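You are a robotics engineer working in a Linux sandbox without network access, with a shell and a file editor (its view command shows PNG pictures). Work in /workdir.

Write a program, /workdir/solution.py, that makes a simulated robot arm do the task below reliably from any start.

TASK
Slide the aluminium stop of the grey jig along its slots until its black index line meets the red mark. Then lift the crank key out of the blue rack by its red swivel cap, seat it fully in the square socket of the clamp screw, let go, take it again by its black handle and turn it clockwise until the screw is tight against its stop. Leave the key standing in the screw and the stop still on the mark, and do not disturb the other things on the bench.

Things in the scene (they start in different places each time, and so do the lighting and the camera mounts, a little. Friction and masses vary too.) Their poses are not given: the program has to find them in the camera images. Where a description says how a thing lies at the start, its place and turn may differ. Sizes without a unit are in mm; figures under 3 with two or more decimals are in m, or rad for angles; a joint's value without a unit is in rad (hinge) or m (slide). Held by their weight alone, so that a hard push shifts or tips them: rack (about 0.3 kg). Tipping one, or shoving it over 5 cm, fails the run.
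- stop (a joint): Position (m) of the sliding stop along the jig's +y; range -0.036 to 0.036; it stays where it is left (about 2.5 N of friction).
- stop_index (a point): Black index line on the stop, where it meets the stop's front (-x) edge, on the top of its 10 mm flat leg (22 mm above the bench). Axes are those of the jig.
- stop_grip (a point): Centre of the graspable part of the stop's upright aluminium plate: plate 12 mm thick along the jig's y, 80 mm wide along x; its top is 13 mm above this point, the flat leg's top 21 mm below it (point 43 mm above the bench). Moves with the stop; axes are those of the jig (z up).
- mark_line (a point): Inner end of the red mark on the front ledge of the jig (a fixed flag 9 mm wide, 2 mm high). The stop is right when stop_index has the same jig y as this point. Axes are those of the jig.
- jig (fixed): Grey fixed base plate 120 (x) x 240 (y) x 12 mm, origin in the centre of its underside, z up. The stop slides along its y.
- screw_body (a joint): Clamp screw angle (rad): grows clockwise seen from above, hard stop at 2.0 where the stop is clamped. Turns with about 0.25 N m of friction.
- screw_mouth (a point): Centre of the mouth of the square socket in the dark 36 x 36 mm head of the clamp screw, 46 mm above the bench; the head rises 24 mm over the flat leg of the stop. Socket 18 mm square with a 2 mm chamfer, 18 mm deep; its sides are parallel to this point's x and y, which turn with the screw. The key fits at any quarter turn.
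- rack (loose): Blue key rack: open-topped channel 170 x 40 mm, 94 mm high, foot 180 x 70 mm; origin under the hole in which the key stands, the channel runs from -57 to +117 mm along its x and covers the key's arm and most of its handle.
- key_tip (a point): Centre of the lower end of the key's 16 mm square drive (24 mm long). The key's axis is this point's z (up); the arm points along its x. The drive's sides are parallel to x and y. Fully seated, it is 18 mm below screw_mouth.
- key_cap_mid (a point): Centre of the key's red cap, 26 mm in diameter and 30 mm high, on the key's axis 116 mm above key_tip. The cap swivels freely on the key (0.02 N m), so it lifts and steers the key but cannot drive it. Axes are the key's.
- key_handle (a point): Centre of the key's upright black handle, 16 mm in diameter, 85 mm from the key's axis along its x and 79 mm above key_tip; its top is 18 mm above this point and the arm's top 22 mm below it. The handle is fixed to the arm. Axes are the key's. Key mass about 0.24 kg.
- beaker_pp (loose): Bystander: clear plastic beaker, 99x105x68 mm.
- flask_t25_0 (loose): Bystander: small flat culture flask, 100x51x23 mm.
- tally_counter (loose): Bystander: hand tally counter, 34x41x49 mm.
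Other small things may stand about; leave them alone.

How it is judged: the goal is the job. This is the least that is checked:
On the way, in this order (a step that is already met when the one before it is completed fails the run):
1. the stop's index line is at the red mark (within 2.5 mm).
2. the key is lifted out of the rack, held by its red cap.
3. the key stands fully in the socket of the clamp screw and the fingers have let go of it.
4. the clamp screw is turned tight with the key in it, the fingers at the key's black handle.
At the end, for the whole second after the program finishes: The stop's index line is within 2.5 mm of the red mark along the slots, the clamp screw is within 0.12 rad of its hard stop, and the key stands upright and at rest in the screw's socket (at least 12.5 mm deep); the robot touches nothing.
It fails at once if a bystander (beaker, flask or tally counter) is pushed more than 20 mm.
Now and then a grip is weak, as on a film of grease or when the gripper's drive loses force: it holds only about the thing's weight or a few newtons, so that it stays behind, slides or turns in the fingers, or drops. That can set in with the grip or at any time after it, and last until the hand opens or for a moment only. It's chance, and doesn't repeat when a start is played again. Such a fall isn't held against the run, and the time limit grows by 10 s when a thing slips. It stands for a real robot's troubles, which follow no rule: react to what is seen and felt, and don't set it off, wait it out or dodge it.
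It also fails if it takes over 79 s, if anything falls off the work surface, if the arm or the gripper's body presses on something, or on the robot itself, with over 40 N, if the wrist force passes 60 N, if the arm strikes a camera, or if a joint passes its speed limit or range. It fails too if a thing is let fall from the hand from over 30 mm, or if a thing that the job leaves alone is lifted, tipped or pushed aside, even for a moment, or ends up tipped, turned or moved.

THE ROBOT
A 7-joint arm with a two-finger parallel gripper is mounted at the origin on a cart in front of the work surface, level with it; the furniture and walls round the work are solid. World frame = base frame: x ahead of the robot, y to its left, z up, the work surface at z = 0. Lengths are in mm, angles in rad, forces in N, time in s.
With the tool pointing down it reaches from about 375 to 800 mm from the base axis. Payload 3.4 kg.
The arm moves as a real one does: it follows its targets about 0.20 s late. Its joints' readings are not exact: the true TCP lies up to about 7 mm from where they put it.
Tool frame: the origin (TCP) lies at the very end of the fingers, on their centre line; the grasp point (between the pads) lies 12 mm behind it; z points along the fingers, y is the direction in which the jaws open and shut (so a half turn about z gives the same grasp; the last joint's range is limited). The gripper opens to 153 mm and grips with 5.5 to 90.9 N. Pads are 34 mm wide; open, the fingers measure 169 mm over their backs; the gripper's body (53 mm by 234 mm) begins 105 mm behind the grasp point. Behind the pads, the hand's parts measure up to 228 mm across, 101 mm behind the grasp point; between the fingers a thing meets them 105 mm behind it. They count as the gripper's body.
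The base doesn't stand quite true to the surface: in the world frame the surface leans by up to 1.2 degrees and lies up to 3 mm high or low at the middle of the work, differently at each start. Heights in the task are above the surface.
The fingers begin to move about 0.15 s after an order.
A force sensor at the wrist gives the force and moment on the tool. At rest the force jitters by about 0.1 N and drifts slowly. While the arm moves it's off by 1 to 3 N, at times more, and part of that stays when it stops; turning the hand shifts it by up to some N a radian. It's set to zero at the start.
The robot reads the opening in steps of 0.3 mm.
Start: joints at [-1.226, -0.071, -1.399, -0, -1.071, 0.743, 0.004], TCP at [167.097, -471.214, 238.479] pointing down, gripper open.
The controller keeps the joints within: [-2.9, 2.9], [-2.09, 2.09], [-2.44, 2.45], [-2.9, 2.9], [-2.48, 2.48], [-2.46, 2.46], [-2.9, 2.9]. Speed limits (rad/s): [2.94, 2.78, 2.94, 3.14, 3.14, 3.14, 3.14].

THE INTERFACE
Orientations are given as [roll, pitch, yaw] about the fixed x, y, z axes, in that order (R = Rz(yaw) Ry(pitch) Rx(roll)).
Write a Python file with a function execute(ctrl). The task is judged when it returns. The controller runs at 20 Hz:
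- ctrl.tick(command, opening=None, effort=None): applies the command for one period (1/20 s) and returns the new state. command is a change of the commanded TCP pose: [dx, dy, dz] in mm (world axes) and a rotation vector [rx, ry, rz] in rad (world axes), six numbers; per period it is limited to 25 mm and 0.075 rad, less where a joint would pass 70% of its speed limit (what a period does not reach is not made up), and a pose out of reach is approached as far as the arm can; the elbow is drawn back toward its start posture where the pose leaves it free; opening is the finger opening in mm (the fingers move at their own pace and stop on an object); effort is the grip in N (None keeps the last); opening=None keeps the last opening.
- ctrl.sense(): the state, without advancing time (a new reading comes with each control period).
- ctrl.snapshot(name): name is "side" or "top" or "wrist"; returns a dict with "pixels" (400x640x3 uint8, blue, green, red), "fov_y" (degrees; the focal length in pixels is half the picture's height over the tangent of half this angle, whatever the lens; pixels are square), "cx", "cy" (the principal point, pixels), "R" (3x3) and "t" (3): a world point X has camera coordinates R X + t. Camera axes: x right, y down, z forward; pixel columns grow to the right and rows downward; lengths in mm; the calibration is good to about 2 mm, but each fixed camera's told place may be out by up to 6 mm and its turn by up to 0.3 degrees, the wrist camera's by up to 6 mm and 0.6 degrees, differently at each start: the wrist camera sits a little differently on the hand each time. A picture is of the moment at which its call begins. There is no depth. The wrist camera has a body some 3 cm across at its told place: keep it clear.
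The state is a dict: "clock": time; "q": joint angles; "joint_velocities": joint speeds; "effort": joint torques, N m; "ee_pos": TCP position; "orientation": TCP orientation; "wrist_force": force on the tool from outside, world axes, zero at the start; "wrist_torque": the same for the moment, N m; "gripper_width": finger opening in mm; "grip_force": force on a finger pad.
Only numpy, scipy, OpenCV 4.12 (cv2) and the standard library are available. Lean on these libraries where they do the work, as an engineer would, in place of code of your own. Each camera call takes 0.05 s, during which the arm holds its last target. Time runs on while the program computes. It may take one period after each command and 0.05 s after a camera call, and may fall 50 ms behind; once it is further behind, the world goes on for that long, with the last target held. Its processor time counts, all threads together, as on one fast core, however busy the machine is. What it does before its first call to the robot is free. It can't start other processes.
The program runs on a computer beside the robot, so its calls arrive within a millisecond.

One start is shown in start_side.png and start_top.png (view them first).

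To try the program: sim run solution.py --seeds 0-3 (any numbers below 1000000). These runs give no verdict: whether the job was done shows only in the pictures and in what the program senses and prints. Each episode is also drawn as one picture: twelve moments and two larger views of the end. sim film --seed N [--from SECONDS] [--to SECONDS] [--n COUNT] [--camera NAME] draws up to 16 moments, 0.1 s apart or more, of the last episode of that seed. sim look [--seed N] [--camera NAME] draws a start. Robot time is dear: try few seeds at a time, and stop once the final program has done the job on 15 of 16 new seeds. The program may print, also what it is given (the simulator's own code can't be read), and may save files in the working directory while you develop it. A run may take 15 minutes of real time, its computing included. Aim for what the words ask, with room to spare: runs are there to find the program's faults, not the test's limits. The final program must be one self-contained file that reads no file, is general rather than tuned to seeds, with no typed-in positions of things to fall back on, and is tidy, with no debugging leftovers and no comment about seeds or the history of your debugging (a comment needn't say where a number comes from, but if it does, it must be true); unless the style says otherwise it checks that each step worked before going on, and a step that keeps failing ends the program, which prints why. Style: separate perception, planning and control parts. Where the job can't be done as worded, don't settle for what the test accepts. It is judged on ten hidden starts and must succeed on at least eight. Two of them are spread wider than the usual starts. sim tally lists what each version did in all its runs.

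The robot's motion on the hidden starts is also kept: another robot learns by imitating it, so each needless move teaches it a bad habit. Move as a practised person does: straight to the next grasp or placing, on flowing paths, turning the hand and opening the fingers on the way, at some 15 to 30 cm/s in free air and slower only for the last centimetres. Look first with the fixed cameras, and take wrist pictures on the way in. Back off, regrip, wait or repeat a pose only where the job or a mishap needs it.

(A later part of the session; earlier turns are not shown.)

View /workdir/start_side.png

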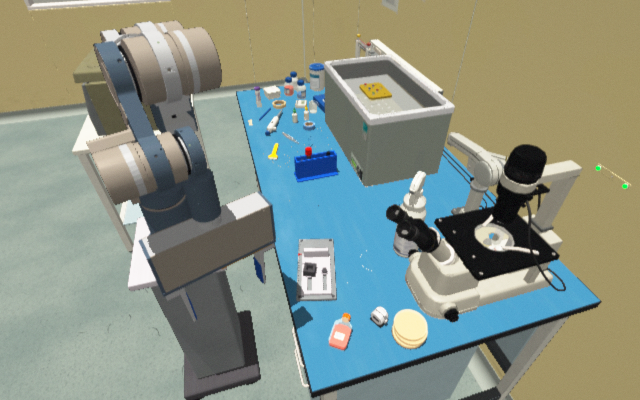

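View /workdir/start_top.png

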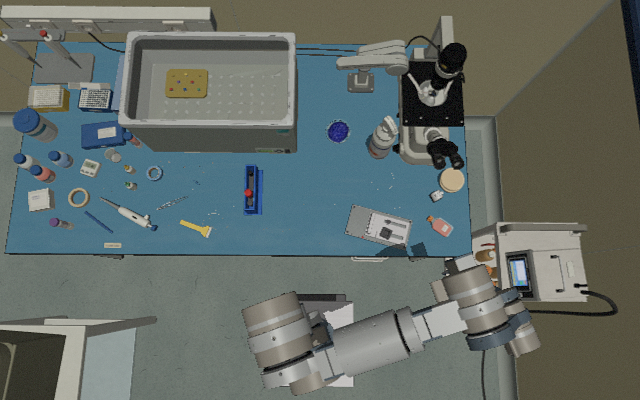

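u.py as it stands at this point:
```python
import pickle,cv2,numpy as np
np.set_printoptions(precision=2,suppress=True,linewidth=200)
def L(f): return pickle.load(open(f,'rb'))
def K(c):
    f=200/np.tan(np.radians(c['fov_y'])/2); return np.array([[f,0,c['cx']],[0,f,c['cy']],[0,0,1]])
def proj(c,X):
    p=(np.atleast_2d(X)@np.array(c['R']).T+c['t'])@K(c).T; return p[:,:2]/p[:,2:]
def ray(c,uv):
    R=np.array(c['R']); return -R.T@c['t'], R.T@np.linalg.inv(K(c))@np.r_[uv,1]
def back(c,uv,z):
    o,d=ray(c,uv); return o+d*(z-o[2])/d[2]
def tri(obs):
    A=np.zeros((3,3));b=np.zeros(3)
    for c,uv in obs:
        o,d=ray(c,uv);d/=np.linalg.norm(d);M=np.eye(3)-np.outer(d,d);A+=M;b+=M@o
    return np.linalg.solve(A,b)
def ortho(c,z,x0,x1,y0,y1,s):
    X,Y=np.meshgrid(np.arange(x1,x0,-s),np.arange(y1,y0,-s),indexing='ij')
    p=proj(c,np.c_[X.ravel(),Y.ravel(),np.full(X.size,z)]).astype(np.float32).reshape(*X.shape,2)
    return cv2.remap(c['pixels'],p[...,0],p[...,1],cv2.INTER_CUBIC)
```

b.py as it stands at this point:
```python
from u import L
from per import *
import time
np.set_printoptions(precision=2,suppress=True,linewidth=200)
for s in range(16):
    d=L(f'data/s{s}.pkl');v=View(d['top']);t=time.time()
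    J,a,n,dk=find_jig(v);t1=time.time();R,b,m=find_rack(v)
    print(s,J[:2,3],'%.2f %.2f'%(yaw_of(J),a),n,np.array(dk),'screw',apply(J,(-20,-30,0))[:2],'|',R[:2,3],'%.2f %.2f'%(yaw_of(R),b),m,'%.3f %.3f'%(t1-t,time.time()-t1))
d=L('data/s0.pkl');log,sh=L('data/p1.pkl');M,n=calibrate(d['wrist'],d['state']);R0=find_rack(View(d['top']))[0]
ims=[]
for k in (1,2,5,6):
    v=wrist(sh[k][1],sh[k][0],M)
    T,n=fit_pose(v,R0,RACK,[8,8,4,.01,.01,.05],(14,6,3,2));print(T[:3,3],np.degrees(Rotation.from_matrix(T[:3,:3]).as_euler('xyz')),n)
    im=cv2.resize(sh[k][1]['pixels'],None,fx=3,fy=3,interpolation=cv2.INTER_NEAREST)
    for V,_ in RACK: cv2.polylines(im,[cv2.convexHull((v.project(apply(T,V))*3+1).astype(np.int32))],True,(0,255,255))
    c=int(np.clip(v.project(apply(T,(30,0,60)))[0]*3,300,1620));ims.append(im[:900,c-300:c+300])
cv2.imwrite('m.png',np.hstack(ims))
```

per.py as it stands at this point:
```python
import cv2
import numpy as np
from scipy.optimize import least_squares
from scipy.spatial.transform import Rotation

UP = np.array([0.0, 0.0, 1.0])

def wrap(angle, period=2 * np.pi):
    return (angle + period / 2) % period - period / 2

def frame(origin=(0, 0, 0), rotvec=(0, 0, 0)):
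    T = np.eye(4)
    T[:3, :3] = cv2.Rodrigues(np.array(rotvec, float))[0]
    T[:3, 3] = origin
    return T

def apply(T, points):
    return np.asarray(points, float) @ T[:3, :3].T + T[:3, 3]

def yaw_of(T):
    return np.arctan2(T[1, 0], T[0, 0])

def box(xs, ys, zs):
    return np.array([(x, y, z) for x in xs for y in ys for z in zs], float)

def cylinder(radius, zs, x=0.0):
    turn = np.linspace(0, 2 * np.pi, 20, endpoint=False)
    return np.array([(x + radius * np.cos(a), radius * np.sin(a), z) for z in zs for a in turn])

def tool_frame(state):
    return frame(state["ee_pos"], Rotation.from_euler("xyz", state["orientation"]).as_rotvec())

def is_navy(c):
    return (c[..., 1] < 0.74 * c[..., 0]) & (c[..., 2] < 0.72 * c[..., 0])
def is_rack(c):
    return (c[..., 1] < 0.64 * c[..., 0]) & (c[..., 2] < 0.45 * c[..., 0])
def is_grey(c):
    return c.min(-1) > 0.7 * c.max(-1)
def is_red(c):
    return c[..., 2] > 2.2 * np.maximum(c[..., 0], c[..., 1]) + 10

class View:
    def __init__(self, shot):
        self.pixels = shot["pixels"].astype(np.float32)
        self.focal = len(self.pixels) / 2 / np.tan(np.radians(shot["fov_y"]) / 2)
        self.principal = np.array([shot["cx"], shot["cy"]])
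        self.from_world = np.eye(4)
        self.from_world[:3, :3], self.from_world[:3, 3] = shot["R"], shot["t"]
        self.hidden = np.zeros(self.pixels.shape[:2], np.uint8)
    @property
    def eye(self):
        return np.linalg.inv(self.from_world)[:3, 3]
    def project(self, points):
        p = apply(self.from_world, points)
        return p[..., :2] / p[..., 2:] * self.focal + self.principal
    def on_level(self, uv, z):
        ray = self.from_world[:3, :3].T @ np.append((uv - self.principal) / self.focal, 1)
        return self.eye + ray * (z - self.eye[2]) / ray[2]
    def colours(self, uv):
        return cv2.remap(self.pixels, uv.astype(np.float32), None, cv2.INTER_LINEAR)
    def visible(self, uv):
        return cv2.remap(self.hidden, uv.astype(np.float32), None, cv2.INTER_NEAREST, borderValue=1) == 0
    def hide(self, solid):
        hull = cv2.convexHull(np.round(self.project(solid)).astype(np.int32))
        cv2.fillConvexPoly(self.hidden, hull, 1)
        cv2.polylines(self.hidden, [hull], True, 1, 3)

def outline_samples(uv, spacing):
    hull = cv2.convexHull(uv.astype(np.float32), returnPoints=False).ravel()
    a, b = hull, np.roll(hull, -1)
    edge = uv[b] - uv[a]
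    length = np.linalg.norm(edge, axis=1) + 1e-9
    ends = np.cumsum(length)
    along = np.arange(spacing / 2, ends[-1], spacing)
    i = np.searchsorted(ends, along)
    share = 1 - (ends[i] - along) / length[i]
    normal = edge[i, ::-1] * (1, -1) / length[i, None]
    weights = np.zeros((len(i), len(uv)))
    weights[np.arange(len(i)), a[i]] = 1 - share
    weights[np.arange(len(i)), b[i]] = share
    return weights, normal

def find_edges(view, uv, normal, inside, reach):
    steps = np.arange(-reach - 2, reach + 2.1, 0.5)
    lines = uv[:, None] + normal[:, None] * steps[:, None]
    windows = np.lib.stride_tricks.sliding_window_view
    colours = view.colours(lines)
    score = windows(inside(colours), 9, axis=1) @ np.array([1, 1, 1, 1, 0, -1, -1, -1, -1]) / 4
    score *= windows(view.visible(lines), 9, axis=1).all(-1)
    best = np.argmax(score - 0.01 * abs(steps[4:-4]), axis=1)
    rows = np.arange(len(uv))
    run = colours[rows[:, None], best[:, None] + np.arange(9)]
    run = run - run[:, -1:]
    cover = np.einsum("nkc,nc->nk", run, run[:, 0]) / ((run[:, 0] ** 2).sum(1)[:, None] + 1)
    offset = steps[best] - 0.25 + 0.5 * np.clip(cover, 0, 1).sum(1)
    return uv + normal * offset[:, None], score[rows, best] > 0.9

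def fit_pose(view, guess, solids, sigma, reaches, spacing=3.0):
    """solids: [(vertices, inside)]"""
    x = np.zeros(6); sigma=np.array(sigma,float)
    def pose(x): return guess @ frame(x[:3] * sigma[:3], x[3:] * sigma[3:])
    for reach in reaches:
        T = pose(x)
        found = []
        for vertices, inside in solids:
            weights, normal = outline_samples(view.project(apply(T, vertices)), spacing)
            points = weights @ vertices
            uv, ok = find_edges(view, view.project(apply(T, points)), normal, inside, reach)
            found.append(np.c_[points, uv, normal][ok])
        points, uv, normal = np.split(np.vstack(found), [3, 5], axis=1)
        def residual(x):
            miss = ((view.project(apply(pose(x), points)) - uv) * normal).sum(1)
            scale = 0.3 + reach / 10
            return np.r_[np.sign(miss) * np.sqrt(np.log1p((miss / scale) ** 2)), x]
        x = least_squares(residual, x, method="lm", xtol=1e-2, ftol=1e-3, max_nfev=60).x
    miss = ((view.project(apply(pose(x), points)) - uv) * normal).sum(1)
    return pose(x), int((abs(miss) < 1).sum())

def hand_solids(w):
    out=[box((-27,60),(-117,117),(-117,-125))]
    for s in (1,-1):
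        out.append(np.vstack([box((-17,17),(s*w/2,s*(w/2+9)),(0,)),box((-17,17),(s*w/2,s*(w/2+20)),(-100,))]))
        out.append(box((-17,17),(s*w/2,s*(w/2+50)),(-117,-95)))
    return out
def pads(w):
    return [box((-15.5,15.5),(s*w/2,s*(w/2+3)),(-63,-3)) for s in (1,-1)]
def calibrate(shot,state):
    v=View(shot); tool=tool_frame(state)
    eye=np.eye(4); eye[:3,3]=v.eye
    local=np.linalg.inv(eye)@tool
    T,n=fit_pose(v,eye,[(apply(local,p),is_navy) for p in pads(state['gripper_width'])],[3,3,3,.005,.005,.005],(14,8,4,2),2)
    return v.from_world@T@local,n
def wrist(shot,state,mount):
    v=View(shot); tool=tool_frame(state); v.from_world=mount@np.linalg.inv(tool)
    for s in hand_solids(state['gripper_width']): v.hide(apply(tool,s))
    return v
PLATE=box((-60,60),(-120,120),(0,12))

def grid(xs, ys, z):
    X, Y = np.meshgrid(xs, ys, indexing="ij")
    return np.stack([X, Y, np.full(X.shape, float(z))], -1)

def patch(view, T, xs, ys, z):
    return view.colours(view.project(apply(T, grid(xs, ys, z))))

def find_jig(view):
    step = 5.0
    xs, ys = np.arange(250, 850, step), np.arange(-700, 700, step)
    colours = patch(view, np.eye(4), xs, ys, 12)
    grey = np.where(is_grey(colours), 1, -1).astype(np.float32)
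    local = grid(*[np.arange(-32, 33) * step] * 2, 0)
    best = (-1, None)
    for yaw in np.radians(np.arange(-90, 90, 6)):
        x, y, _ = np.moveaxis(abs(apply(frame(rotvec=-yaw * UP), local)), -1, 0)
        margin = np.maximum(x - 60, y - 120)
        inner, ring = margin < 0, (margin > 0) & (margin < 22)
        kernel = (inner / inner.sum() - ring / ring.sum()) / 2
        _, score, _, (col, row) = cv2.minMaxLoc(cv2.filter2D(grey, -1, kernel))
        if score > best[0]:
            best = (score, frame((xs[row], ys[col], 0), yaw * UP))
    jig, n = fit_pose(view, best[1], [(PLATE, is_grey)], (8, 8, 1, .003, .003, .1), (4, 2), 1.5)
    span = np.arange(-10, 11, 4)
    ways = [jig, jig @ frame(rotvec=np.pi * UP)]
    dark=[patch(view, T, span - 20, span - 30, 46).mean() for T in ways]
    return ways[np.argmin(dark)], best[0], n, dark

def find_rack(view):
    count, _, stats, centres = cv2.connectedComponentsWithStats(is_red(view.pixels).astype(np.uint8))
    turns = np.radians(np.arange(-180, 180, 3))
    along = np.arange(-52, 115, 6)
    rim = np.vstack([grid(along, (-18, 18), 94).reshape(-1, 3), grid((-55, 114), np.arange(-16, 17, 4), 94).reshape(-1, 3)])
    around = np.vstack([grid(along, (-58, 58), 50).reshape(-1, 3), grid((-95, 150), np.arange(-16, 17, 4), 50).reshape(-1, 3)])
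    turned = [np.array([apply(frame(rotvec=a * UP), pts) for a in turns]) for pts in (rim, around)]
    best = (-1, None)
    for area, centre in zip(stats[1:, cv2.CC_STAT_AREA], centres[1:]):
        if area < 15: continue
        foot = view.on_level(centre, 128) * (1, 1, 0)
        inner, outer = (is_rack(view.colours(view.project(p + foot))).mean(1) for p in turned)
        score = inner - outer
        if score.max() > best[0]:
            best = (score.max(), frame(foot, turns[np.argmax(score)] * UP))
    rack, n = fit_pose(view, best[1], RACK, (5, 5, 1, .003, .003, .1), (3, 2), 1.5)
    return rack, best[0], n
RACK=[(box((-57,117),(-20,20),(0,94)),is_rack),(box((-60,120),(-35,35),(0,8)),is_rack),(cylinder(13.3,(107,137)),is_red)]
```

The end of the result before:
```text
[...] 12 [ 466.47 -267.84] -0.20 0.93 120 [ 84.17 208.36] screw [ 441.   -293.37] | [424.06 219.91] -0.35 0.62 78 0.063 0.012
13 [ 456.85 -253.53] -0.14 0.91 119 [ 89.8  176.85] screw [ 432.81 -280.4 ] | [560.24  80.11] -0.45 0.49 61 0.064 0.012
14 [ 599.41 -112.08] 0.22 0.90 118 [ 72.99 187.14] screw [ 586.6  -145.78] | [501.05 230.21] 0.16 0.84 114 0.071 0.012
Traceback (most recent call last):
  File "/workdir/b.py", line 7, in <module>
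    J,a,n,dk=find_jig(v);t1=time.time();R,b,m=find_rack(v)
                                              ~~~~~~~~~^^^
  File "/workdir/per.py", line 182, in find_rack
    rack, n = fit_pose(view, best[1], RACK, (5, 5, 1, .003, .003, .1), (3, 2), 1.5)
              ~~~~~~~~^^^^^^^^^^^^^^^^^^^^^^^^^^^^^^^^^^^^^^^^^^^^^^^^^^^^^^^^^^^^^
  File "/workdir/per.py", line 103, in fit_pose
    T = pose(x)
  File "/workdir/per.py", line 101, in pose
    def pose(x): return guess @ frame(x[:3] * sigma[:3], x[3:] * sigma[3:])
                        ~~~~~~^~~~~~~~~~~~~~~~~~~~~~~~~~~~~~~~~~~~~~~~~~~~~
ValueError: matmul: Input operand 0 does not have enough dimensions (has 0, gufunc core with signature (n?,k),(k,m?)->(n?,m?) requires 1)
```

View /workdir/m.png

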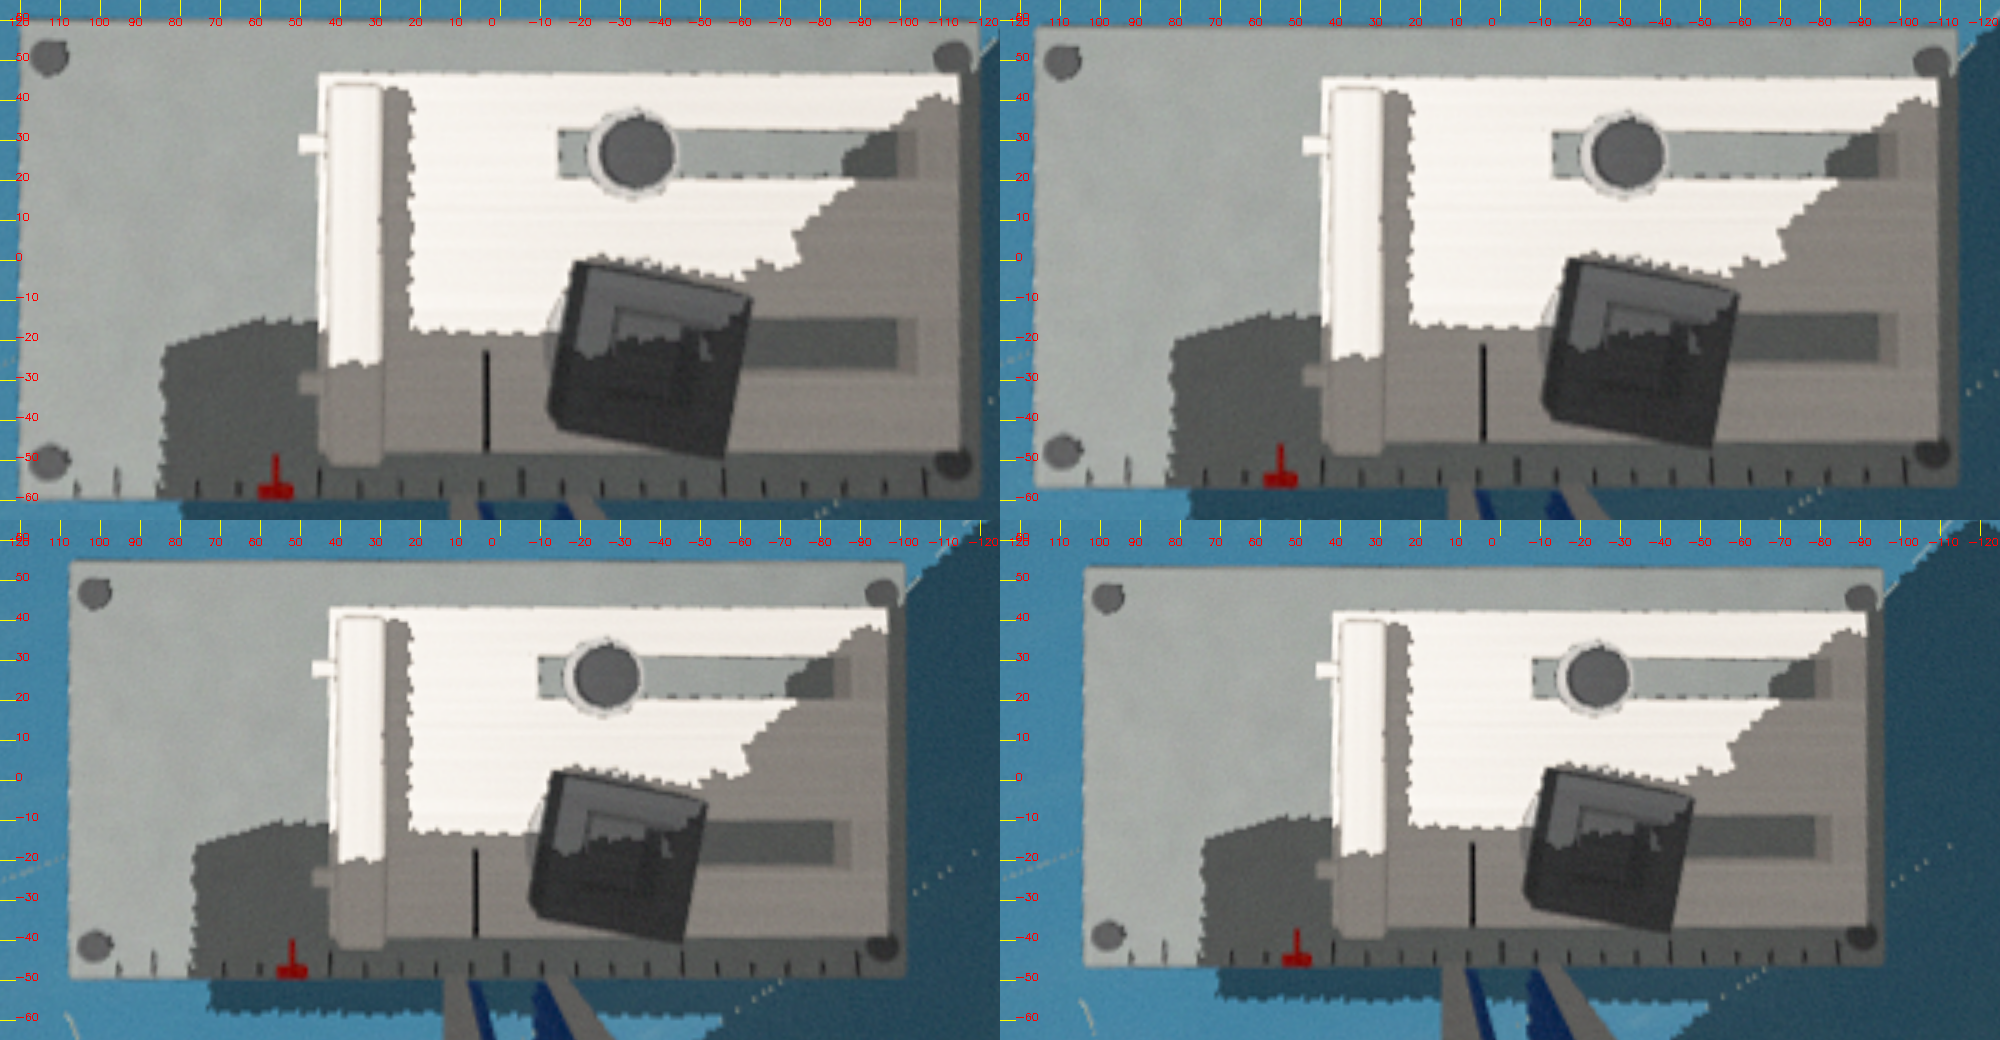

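```bash
cd /workdir; cat > c.py <<'E'
from u import L
from per import *
P=[(247,128),(653-480,122),(1252-960,107),(1612-1440,120),(317,402-270),(587-480,411-270),(1196-960,380-270),(1579-1440,419-270),(266,664-540),(670-480,696-540),(1286-960,700-540),(1703-1440,719-540),(120,975-810),(664-480,917-810),(1080-960,951-810),(1773-1440,956-810)]
ims=[]
for s,(u,v) in enumerate(P):
    im=L(f'data/s{s}.pkl')['top']['pixels'];u=int(u/1.5+170);v=int(v/1.5+110)
    print(s,im[v-1:v+1,u-1:u+1].mean((0,1)).round(),'bench',np.median(im[v-20:v+20,u+18:u+25],(0,1)))
    p=im[v-40:v+28,u-20:u+20];f=p.astype(float);r=f[...,1]/(f[...,0]+1)
    ims.append(np.vstack([p,cv2.applyColorMap(np.clip((r-.4)*2*255,0,255).astype(np.uint8),cv2.COLORMAP_JET)]))
cv2.imwrite('m.png',cv2.resize(np.vstack([np.hstack(ims[:8]),np.hstack(ims[8:])]),None,fx=5,fy=5,interpolation=0))
E
python3 c.py
```

View /workdir/m.png

```text
0 [ 62.  66. 192.] bench [143. 125.  83.]
1 [ 58.  63. 196.] bench [138. 126.  84.]
2 [ 53.  58. 180.] bench [142.5 125.   82. ]
3 [ 69.  74. 195.] bench [148. 127.  84.]
4 [ 68.  74. 195.] bench [165. 146.  98.]
5 [ 62.  68. 193.] bench [158. 141.  94.]
6 [ 76.  76. 174.] bench [149. 126.  83.]
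7 [ 63.  69. 184.] bench [143. 123.  80.]
8 [ 64.  72. 196.] bench [156. 143.  98.]
9 [ 71.  77. 197.] bench [156. 137.  92.]
10 [ 74.  76. 194.] bench [151. 135.  94.]
11 [ 50.  55. 173.] bench [96. 82. 54.]
12 [ 72.  76. 198.] bench [160. 138.  92.]
13 [ 77.  78. 195.] bench [147. 126.  83.]
14 [ 62.  66. 204.] bench [149. 131.  88.]
15 [ 92.  94. 192.] bench [172. 153. 105.]
```

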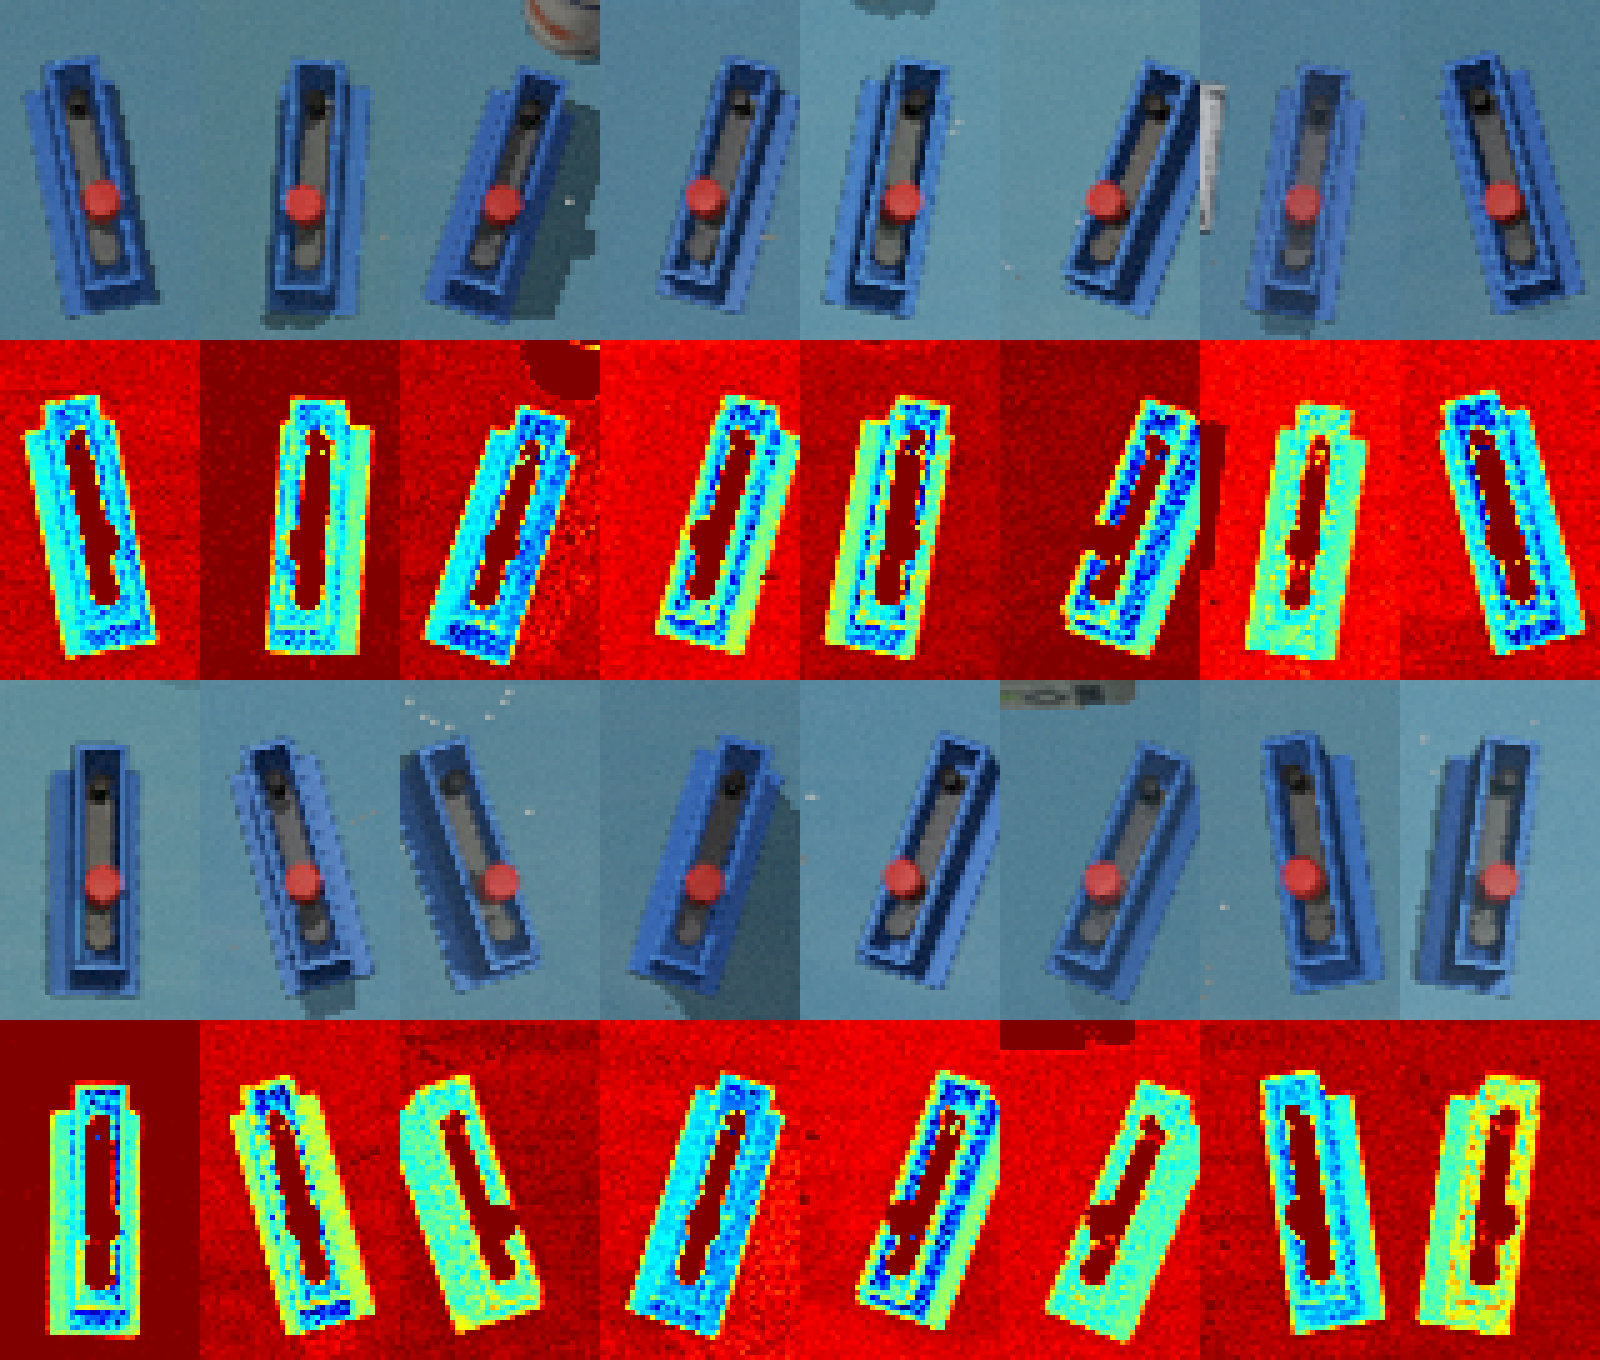

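```bash
cd /workdir; python3 - <<'E'
s=open('per.py').read()
a=s.index('def is_navy');b=s.index('class View')
s=s[:a]+'''def is_navy(c):
    blue, green, red = np.moveaxis(c, -1, 0)
    return (green - red < 0.54 * (blue - red)) & (blue - red > 0.22 * blue + 6)
is_rack=is_navy
def is_grey(c):
    return c.min(-1) > 0.77 * c.max(-1) - 3
def is_red(c):
    blue, green, red = np.moveaxis(c, -1, 0)
    return red > 1.4 * np.maximum(blue, green) + 12

'''+s[b:]
open('per.py','w').write(s)
E
python3 b.py
```

View /workdir/m.png

```text
0 [503.72 176.91] -0.30 0.93 122 [ 81.25 160.85] screw [475.85 154.03] | [530.68 -63.32] 0.18 1.00 111 0.072 0.018
1 [ 545.08 -103.24] 0.27 0.92 123 [ 78.93 159.96] screw [ 533.8  -137.48] | [511.13  96.66] -0.08 0.96 116 0.066 0.016
2 [543.81 251.16] -0.24 0.89 119 [ 68.78 135.86] screw [517.14 226.9 ] | [ 560.42 -185.94] -0.36 1.00 109 0.063 0.016
3 [ 548.45 -254.79] 0.05 0.97 118 [ 78.39 194.2 ] screw [ 529.99 -285.77] | [534.5  101.06] -0.27 0.96 118 0.062 0.014
4 [605.86  96.77] -0.25 0.92 111 [ 84.27 180.79] screw [578.96  72.75] | [ 506.64 -251.11] -0.26 0.96 110 0.066 0.017
5 [ 561.03 -246.17] -0.14 0.94 108 [ 77.49 180.97] screw [ 537.17 -273.2 ] | [498.21 257.26] -0.36 0.95 109 0.064 0.016
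6 [623.91 127.65] -0.07 0.94 104 [ 79.93 152.42] screw [601.89  99.1 ] | [550.96 -59.41] -0.13 1.00 104 0.063 0.015
7 [ 589.72 -238.64] -0.16 0.91 119 [ 71.12 189.61] screw [ 565.1  -264.98] | [462.33 159.73] 0.26 0.99 107 0.063 0.015
8 [633.21 100.75] 0.17 0.90 119 [ 79.43 191.4 ] screw [618.64  67.77] | [ 523.23 -130.94] -0.11 1.00 109 0.065 0.016
9 [ 445.77 -218.89] 0.16 0.91 117 [ 77.01 202.76] screw [ 430.91 -251.73] | [446.38  72.23] 0.33 1.00 101 0.064 0.015
10 [521.17 195.72] -0.21 0.96 121 [ 91.88 184.87] screw [495.27 170.64] | [ 430.47 -279.17] 0.29 0.92 118 0.062 0.015
11 [591.76  99.59] -0.28 0.94 97 [ 63.05 144.03] screw [564.14  76.42] | [ 402.96 -112.82] -0.30 1.00 109 0.063 0.016
12 [ 466.45 -267.93] -0.20 0.94 120 [ 84.16 208.33] screw [ 440.99 -293.47] | [424.23 219.69] -0.32 0.95 109 0.064 0.015
13 [ 456.84 -253.37] -0.14 0.92 117 [ 89.81 176.35] screw [ 432.78 -280.23] | [560.3   79.97] -0.42 0.95 121 0.063 0.015
14 [ 599.28 -112.03] 0.22 0.92 118 [ 72.89 187.09] screw [ 586.43 -145.72] | [500.57 230.73] 0.17 0.95 132 0.060 0.014
15 [461.79  80.2 ] -0.27 0.93 120 [ 98.89 169.42] screw [434.43  56.71] | [ 481.88 -267.92] -0.10 0.95 110 0.060 0.014
[522.11 -63.34  -1.4 ] [ 0.76  0.5  10.3 ] 188
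[523.75 -66.99  -1.09] [-0.36  0.37 10.42] 200
[523.64 -64.19  -0.36] [ 0.38  1.27 10.31] 97
[523.18 -64.33  -0.58] [ 0.61 -0.09 10.28] 207
```

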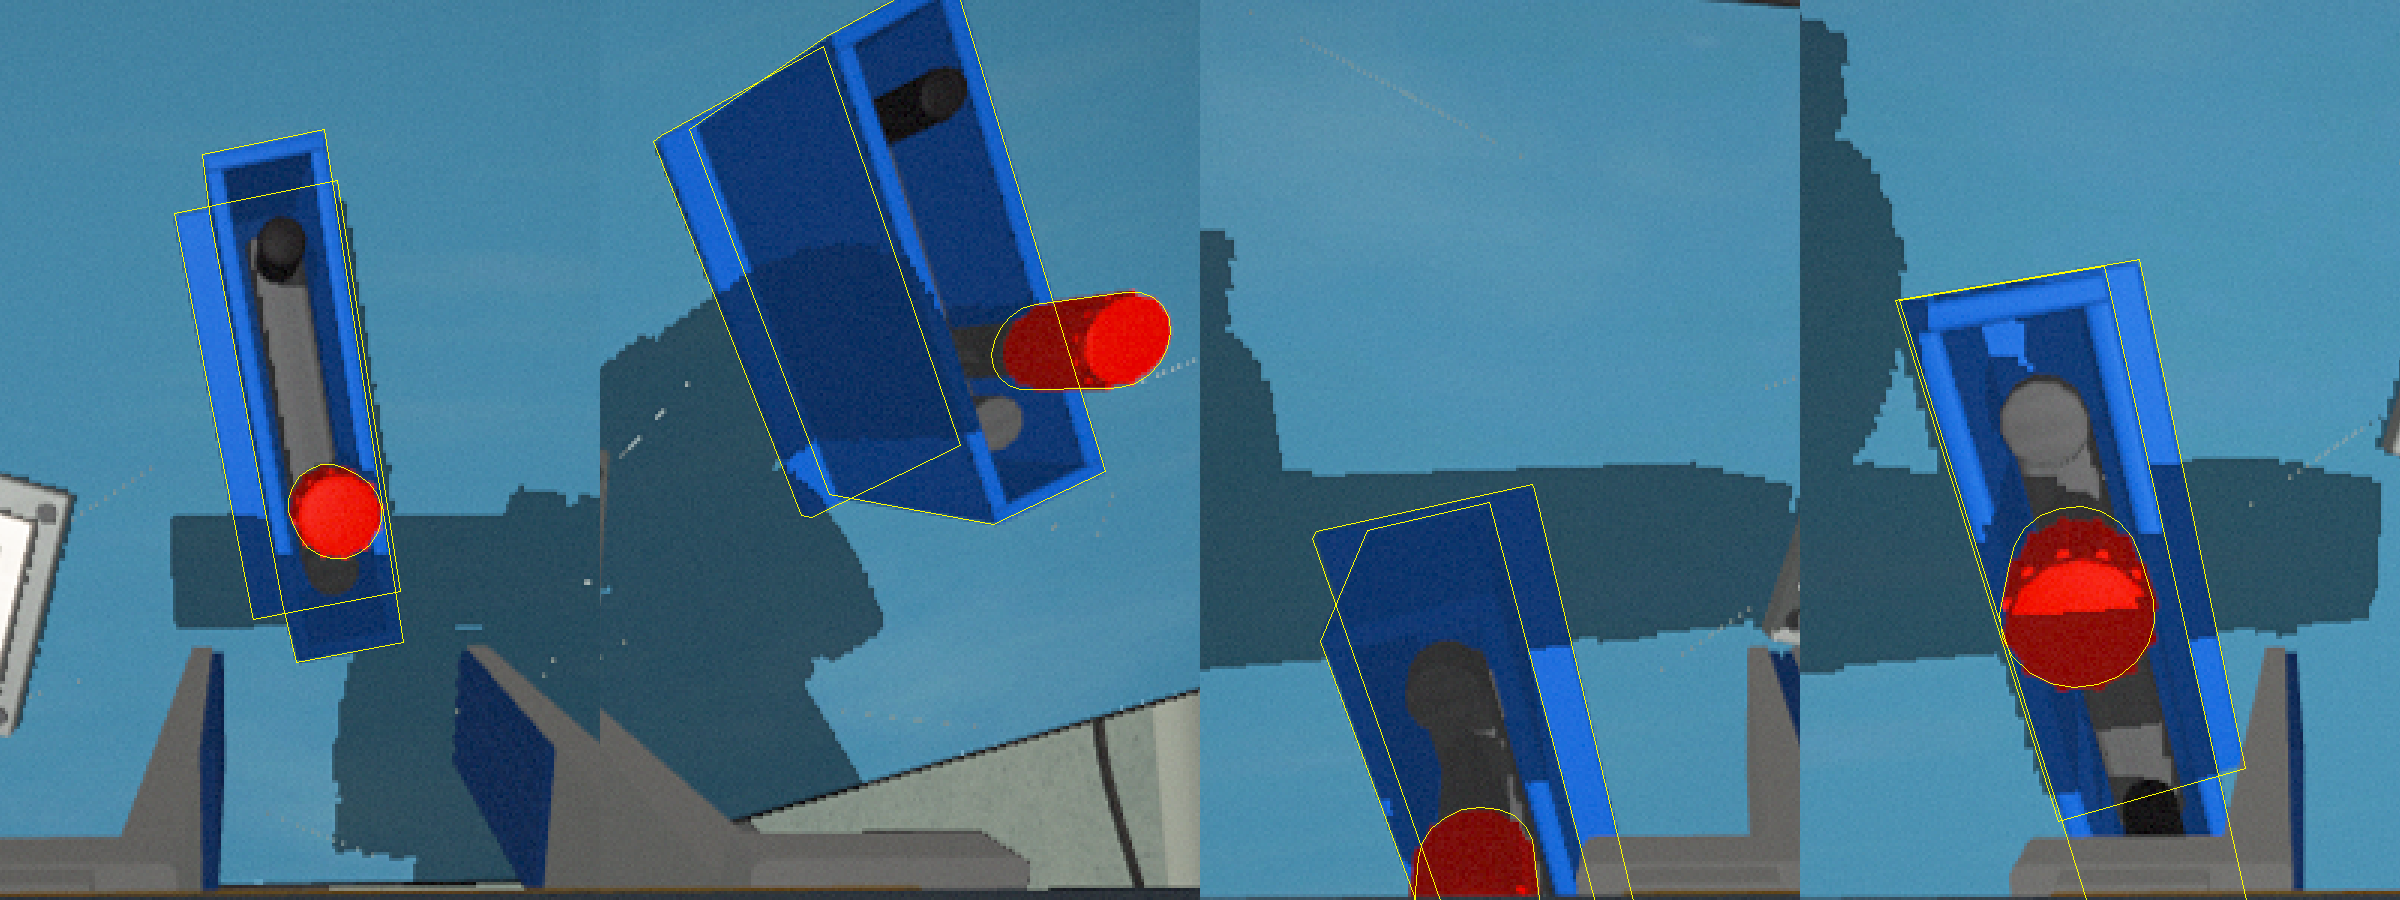

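```bash
cd /workdir; cat >> per.py <<'E'

SCREW=np.array([-20.,-30,46])
def brightness(view, T, points):
    uv = view.project(apply(T, points))
    return np.where(view.visible(uv), np.log(view.colours(uv).mean(-1) + 5), np.nan)

def peak(positions, score):
    i = np.argmax(score)
    near = abs(positions - positions[i]) < 4*(positions[1]-positions[0])*2
    w = np.clip(score[near] - 0.5*score[i], 0, None)
    return positions[near] @ w / (w.sum()+1e-9), score[i]

def read_mark(view, jig):
    ys = np.arange(-15, 75, 0.25)
    uv = view.project(apply(jig, grid(np.arange(-59, -55.5, 0.5), ys, 14)))
    red = is_red(view.colours(uv)).mean(0)
    if not 7 < red.sum() * 0.25 < 12.5: return None, red.sum()*.25
    return red @ ys / red.sum(), red.sum()*.25

def read_index(view, jig):
    ys = np.arange(-15, 75, 0.25)
    b = brightness(view, jig, grid(np.arange(-44, -23, 1.5), ys, 22))
    ridge = np.nan_to_num(np.minimum(b[:, :-20], b[:, 20:]) - b[:, 10:-10])
    return peak(ys[10:-10], np.quantile(ridge,.35,axis=0))

def read_end(view, jig):
    ys = np.arange(-15, 75, 0.25)
    b = brightness(view, jig, grid(np.arange(-40, 41, 2), ys-114, 22))
    step = np.nan_to_num(b[:, 12:] - b[:, :-12])
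    return peak(ys[6:-6], np.quantile(step,.35,axis=0))

def read_screw(view, jig, centre=SCREW):
    turns = np.radians(np.arange(0, 90, 1.0))
    a = (turns[:, None] + np.arange(4) * np.pi / 2)[..., None]
    along = np.arange(-15, 16, 3)
    def ring(r):
        pts=np.stack(np.broadcast_arrays(r*np.cos(a)-along*np.sin(a), r*np.sin(a)+along*np.cos(a),0),-1)
        return brightness(view,jig,(pts+centre).reshape(len(turns),-1,3))
    score=np.nan_to_num(np.minimum(abs(ring(19.2)-ring(16.8)),.5)).mean(1)
    i=np.argmax(score); k=(i+np.arange(-8,9))%90
    w=np.clip(score[k]-.5*(score[i]+np.median(score)),0,None)
    return turns[i]+np.radians(np.arange(-8,9)@w/w.sum()), score[i], np.median(score)
E
cat > b.py <<'E'
from u import L
from per import *
np.set_printoptions(precision=2,suppress=True,linewidth=200)
d=L('data/s0.pkl');log,sh=L('data/p1.pkl');M,n=calibrate(d['wrist'],d['state']);J=find_jig(View(d['top']))[0]
for k in range(1,7):
    v=wrist(sh[k][1],sh[k][0],M)
    T,n=fit_pose(v,J,[(PLATE,is_grey)],[10,10,5,.01,.01,.1],(14,6,3,2))
    a=read_screw(v,T)
    best=max((read_screw(v,T,SCREW+(x,y,0))[1],x,y) for x in np.arange(-3,3.1,.5) for y in np.arange(-3,3.1,.5))
    print(read_mark(v,T),np.array(read_index(v,T)),np.array(read_end(v,T)),np.degrees(a[0]),np.array(a[1:]),np.array(best))
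E
python3 b.py
cat > probe2.py <<'E'
import pickle
class Arm:
    def __init__(s,ctrl):
        s.ctrl=ctrl;s.state=ctrl.sense();T=tool_frame(s.state)
        s.cmd=np.r_[T[:3,3],wrap(yaw_of(T)-np.pi),0];s.goal=s.cmd.copy();s.strokes=[];s.opening=None;s.effort=None;s.log=[];s.shots=[]
    def aim(s,goal,T):
        d=np.array(goal,float)-s.goal;s.goal=s.goal+d;n=int(T*20);s.strokes.append(list(np.diff((1-np.cos(np.linspace(0,np.pi,n+1)))/2)[:,None]*d))
    def rot(s,p): return Rotation.from_euler('yz',[np.pi-p[4],p[3]])
    def tick(s):
        d=sum((k.pop(0) for k in s.strokes),np.zeros(5));s.strokes=[k for k in s.strokes if k]
        r=(s.rot(s.cmd+d)*s.rot(s.cmd).inv()).as_rotvec();s.cmd=s.cmd+d
        s.state=s.ctrl.tick(np.r_[d[:3],r],s.opening,s.effort);s.log.append((s.state,s.cmd))
    def run(s,T):
        for i in range(int(T*20)): s.tick()
    def look(s,tag):
        st=s.ctrl.sense();sh=s.ctrl.snapshot('wrist');s.shots.append((tag,st,sh));return wrist(sh,st,s.M)
def execute(ctrl):
    a=Arm(ctrl)
    try: go(ctrl,a)
    finally: pickle.dump((a.log,a.shots,a.M),open('/workdir/data/p2.pkl','wb'))
def go(ctrl,a):
    np.set_printoptions(precision=2,suppress=True)
    top=View(ctrl.snapshot('top'));a.M,n=calibrate(ctrl.snapshot('wrist'),a.state)
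    J=find_jig(top)[0];R=find_rack(top)[0]
    def jig(tag):
        nonlocal J
        v=a.look(tag);J,n=fit_pose(v,J,[(PLATE,is_grey)],[10,10,5,.01,.01,.1],(12,5,2))
        r=read_mark(v,J),read_index(v,J),read_end(v,J),read_screw(v,J);print(tag,a.state['clock'],J[:3,3],np.degrees(Rotation.from_matrix(J[:3,:3]).as_euler('xyz')),n,r[0],*[np.array(x) for x in r[1:]]);return r
    def rack(tag):
        nonlocal R
        v=a.look(tag);R,n=fit_pose(v,R,RACK,[8,8,4,.01,.01,.05],(12,5,2));print(tag,R[:3,3],np.degrees(Rotation.from_matrix(R[:3,:3]).as_euler('xyz')),n)
    a.opening=34;a.effort=15
    a.aim([*apply(J,(-70,45,170)),yaw_of(J),.25],3);a.run(2.4);jig('in0');a.run(.3)
    a.aim([*apply(J,(-55,45,100)),yaw_of(J),.25],.8);a.run(.3);jig('in1');a.run(.4);jig('in2');a.run(.3);r=jig('in3')
    mark,idx,ang=r[0][0],r[1][0],r[3][0]
    a.aim([*apply(J,(-3,idx+30,38)),yaw_of(J),.25],.9);a.run(.5);jig('in4');a.run(.6)
    a.opening=0;a.run(.5);jig('grip')
    a.aim([*apply(J,(-3,mark+30,38)),yaw_of(J),.25],.9);a.run(1.2);jig('slid');a.opening=50;a.run(.3)
    a.aim([*apply(J,(-30,mark+30,180)),yaw_of(J),.25],1);a.run(.5);jig('out0');a.run(.2);jig('out1')
    g=np.radians(60)
    a.aim([*apply(R,(0,0,180)),yaw_of(R)+g,0],1.6);a.run(.3);jig('out2');a.run(1.1);rack('r0');a.run(.3);rack('r1')
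    a.aim([*apply(R,(0,0,111)),yaw_of(R)+g,0],.8);a.run(1.1);rack('r2');a.opening=0;a.effort=25;a.run(.6);rack('r3')
    a.aim(a.goal+[0,0,110,0,0],1);a.run(.6);a.look('l0');a.run(.7);a.look('l1')
    th=yaw_of(J)+ang;th=-1.8+wrap(th+1.8,np.pi/2);print('theta',th)
    a.aim([*apply(J,SCREW+(0,0,165)),th+g,0],2);a.run(.7);a.look('c0');a.run(.6);a.look('c1');a.run(.7)
    a.aim([*apply(J,SCREW+(0,0,125)),th+g,0],.6);a.run(.9);jig('hov')
    a.aim([*apply(J,SCREW+(0,0,110)),th+g,0],.5);a.run(.8);jig('hov2');f0=a.state['wrist_force'].copy()
    for i in range(70):
        a.aim(a.goal-[0,0,.5,0,0],.05);a.tick();f=a.state['wrist_force']-f0
        if i%3==0 or f[2]>1: print(i,a.state['ee_pos']-a.cmd[:3],a.state['ee_pos'][2]-apply(J,SCREW)[2]-104,f)
        if f[2]>8:break
    for i in range(6): a.tick();print(a.state['ee_pos']-a.cmd[:3],a.state['wrist_force']-f0)
    a.look('seat');a.opening=60;a.run(.5);a.look('open')
    a.aim(a.goal+[0,0,50,0,0],.6);a.run(.6)
    for p,h in (((-60,-30,190),0),((-130,-30,130),0),((-120,100,130),0),((-120,-170,190),0)):
        a.aim([*apply(J,p),yaw_of(J)+h,0],1.2);a.run(1.5);jig('orb')
E
cat per.py probe2.py > run2.py; sim run run2.py --seeds 0
```

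```text
(None, np.float64(1.8214285714285714)) [5.3  0.75] [3.22 0.87] 79.8479895129758 [0.44 0.19] [0.45 0.5  0.5 ]
(None, np.float64(0.0)) [4.07 0.69] [4.31 0.4 ] 72.82500276409661 [0.27 0.18] [ 0.37  0.5  -1.5 ]
(None, np.float64(1.25)) [3.71 1.24] [4.35 0.43] 83.56544628929828 [0.17 0.12] [0.26 1.   1.5 ]
(np.float64(55.92984189723321), np.float64(9.035714285714285)) [4.05 1.82] [4.45 0.44] 79.32501918697614 [0.35 0.2 ] [ 0.41  1.   -1.5 ]
(np.float64(56.375), np.float64(10.0)) [44.9   0.01] [5.33 0.68] 78.92662896634249 [0.37 0.17] [0.48 1.   1.  ]
(np.float64(56.74736842105262), np.float64(10.178571428571429)) [52.79  0.01] [6.06 0.67] 74.28969299029964 [0.28 0.16] [ 0.5 -1.   1.5]
seed 0: ran (26.91 s, 0.06 s of it while the program computed)
  peaks (forces smoothed over 0.04 s; joint_speed as a share of its limit): {'wrist_N': 19.59, 'joint_speed': 0.69}
  printed:
    in0 2.5583 [494.9  172.03  -0.31] [  0.24   0.66 -16.86] 170 (np.float64(55.91165413533834), np.float64(9.5)) [4.65 0.62] [4.77 0.43] [1.4  0.4  0.16]
    in1 3.2083 [495.3  170.62   0.12] [ -0.02   0.76 -16.81] 164 (np.float64(55.59806034482759), np.float64(8.285714285714286)) [4.2  0.64] [4.44 0.41] [1.39 0.46 0.2 ]
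    in2 3.6583 [495.41 170.5    0.25] [ -0.01   0.66 -16.8 ] 179 (np.float64(55.5), np.float64(8.321428571428571)) [4.38 0.92] [4.44 0.43] [1.39 0.47 0.19]
    in3 4.0083 [495.51 170.75   0.48] [ -0.1    0.88 -16.8 ] 191 (np.float64(54.69902912621359), np.float64(7.357142857142858)) [3.98 0.96] [4.34 0.44] [1.39 0.43 0.19]
    in4 4.5583 [495.37 170.95   0.68] [ -0.13   1.03 -16.79] 197 (None, np.float64(2.607142857142857)) [38.18  0.07] [4.36 0.43] [1.41 0.37 0.17]
    grip 5.7083 [494.99 171.48   1.02] [ -0.25   0.73 -16.78] 166 (None, np.float64(0.0)) [0. 0.] [4.04 0.44] [1.32 0.17 0.1 ]
    slid 6.9583 [495.23 170.74   0.23] [ -0.47   0.65 -16.88] 167 (None, np.float64(0.0)) [0. 0.] [3.38 0.22] [1.41 0.15 0.08]
    out0 7.8083 [495.14 170.41  -0.17] [ -0.4    0.68 -16.88] 135 (np.float64(55.51757812500001), np.float64(9.142857142857142)) [55.31  0.78] [2.37 0.22] [1.4  0.27 0.13]
    out1 8.0583 [495.1  170.4    0.03] [ -0.12   0.54 -16.7 ] 158 (np.float64(55.75), np.float64(8.892857142857142)) [55.07  1.25] [1.3  0.22] [1.41 0.3  0.14]
    out2 8.4083 [494.88 170.46  -0.07] [ -0.08   0.62 -16.79] 135 (np.float64(55.84038461538461), np.float64(9.285714285714286)) [55.2   0.85] [0.32 0.17] [1.37 0.31 0.12]
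    r0 [521.46 -65.33  -1.31] [ 0.12  0.82 10.33] 100
    r1 [521.55 -64.9   -2.01] [ 0.4   0.75 10.32] 145
    r2 [522.27 -64.82  -1.68] [ 0.45  0.78 10.33] 169
    r3 [522.04 -64.81  -1.15] [ 0.4   0.84 10.36] 149
    theta -2.0416325602834293
    hov 16.1583 [494.58 172.47   1.97] [ -0.51   0.39 -16.76] 129 (np.float64(55.65444015444017), np.float64(9.249999999999998)) [55.46  0.51] [55.53  0.4 ] [1.39 0.25 0.18]
    hov2 17.0083 [494.63 172.68   2.26] [ -0.88   0.39 -16.8 ] 132 (None, np.float64(13.392857142857142)) [55.1   0.53] [55.17  0.39] [0.34 0.19 0.14]
    0 [-0.41  4.54  0.81] 5.82443324861535 [-0.16  0.38  0.26]
    3 [-0.16  4.63  2.09] 5.602850412241338 [-0.21  0.25  0.06]
    6 [-0.34  4.57  2.21] 4.229293956569165 [-0.2   0.1  -0.33]
    9 [-0.53  4.5   2.  ] 2.5131401551689976 [-0.65  0.4  -0.97]
    12 [-0.51  4.55  2.03] 1.0422672814333396 [-0.87  0.56 -0.41]
    15 [-0.46  4.58  2.11] -0.3764792202200624 [-0.45  0.57  5.23]
    16 [-0.18  4.66  2.46] -0.5200565254981484 [-0.71 -0.09 11.64]
    [0.   4.73 2.44] [-1.23 -0.48 13.33]
    [0.14 4.78 2.39] [-1.51 -0.89 16.23]
    [0.25 4.8  2.33] [-1.62 -1.15 19.14]
    [0.33 4.83 2.3 ] [-1.84 -1.23 20.35]
    [0.38 4.85 2.29] [-1.93 -1.34 20.71]
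    [0.41 4.86 2.29] [-2.19 -1.38 20.96]
    orb 20.9083 [494.21 172.34  -0.08] [ -0.33   0.4  -16.79] 172 (np.float64(55.73269230769231), np.float64(9.285714285714285)) [55.34  0.56] [55.32  0.37] [1.4  0.37 0.2 ]
    orb 22.4583 [495.23 171.8   -0.  ] [  0.03   0.8  -16.86] 217 (np.float64(55.67760617760617), np.float64(9.25)) [55.53  0.76] [55.42  0.4 ] [1.4  0.42 0.19]
    orb 24.0083 [495.49 169.87  -0.19] [  0.12   0.57 -16.82] 209 (np.float64(56.25094339622641), np.float64(9.464285714285715)) [55.58  0.9 ] [2.18 0.22] [1.38 0.27 0.13]
    orb 25.5583 [494.49 174.53  -1.4 ] [  0.55   0.72 -16.79] 184 (np.float64(56.08796296296296), np.float64(9.642857142857142)) [56.14  0.74] [55.22  0.9 ] [1.39 0.5  0.18]
seed 0 drawn, picture: /workdir/pics/film_20_0.png
1 run
```

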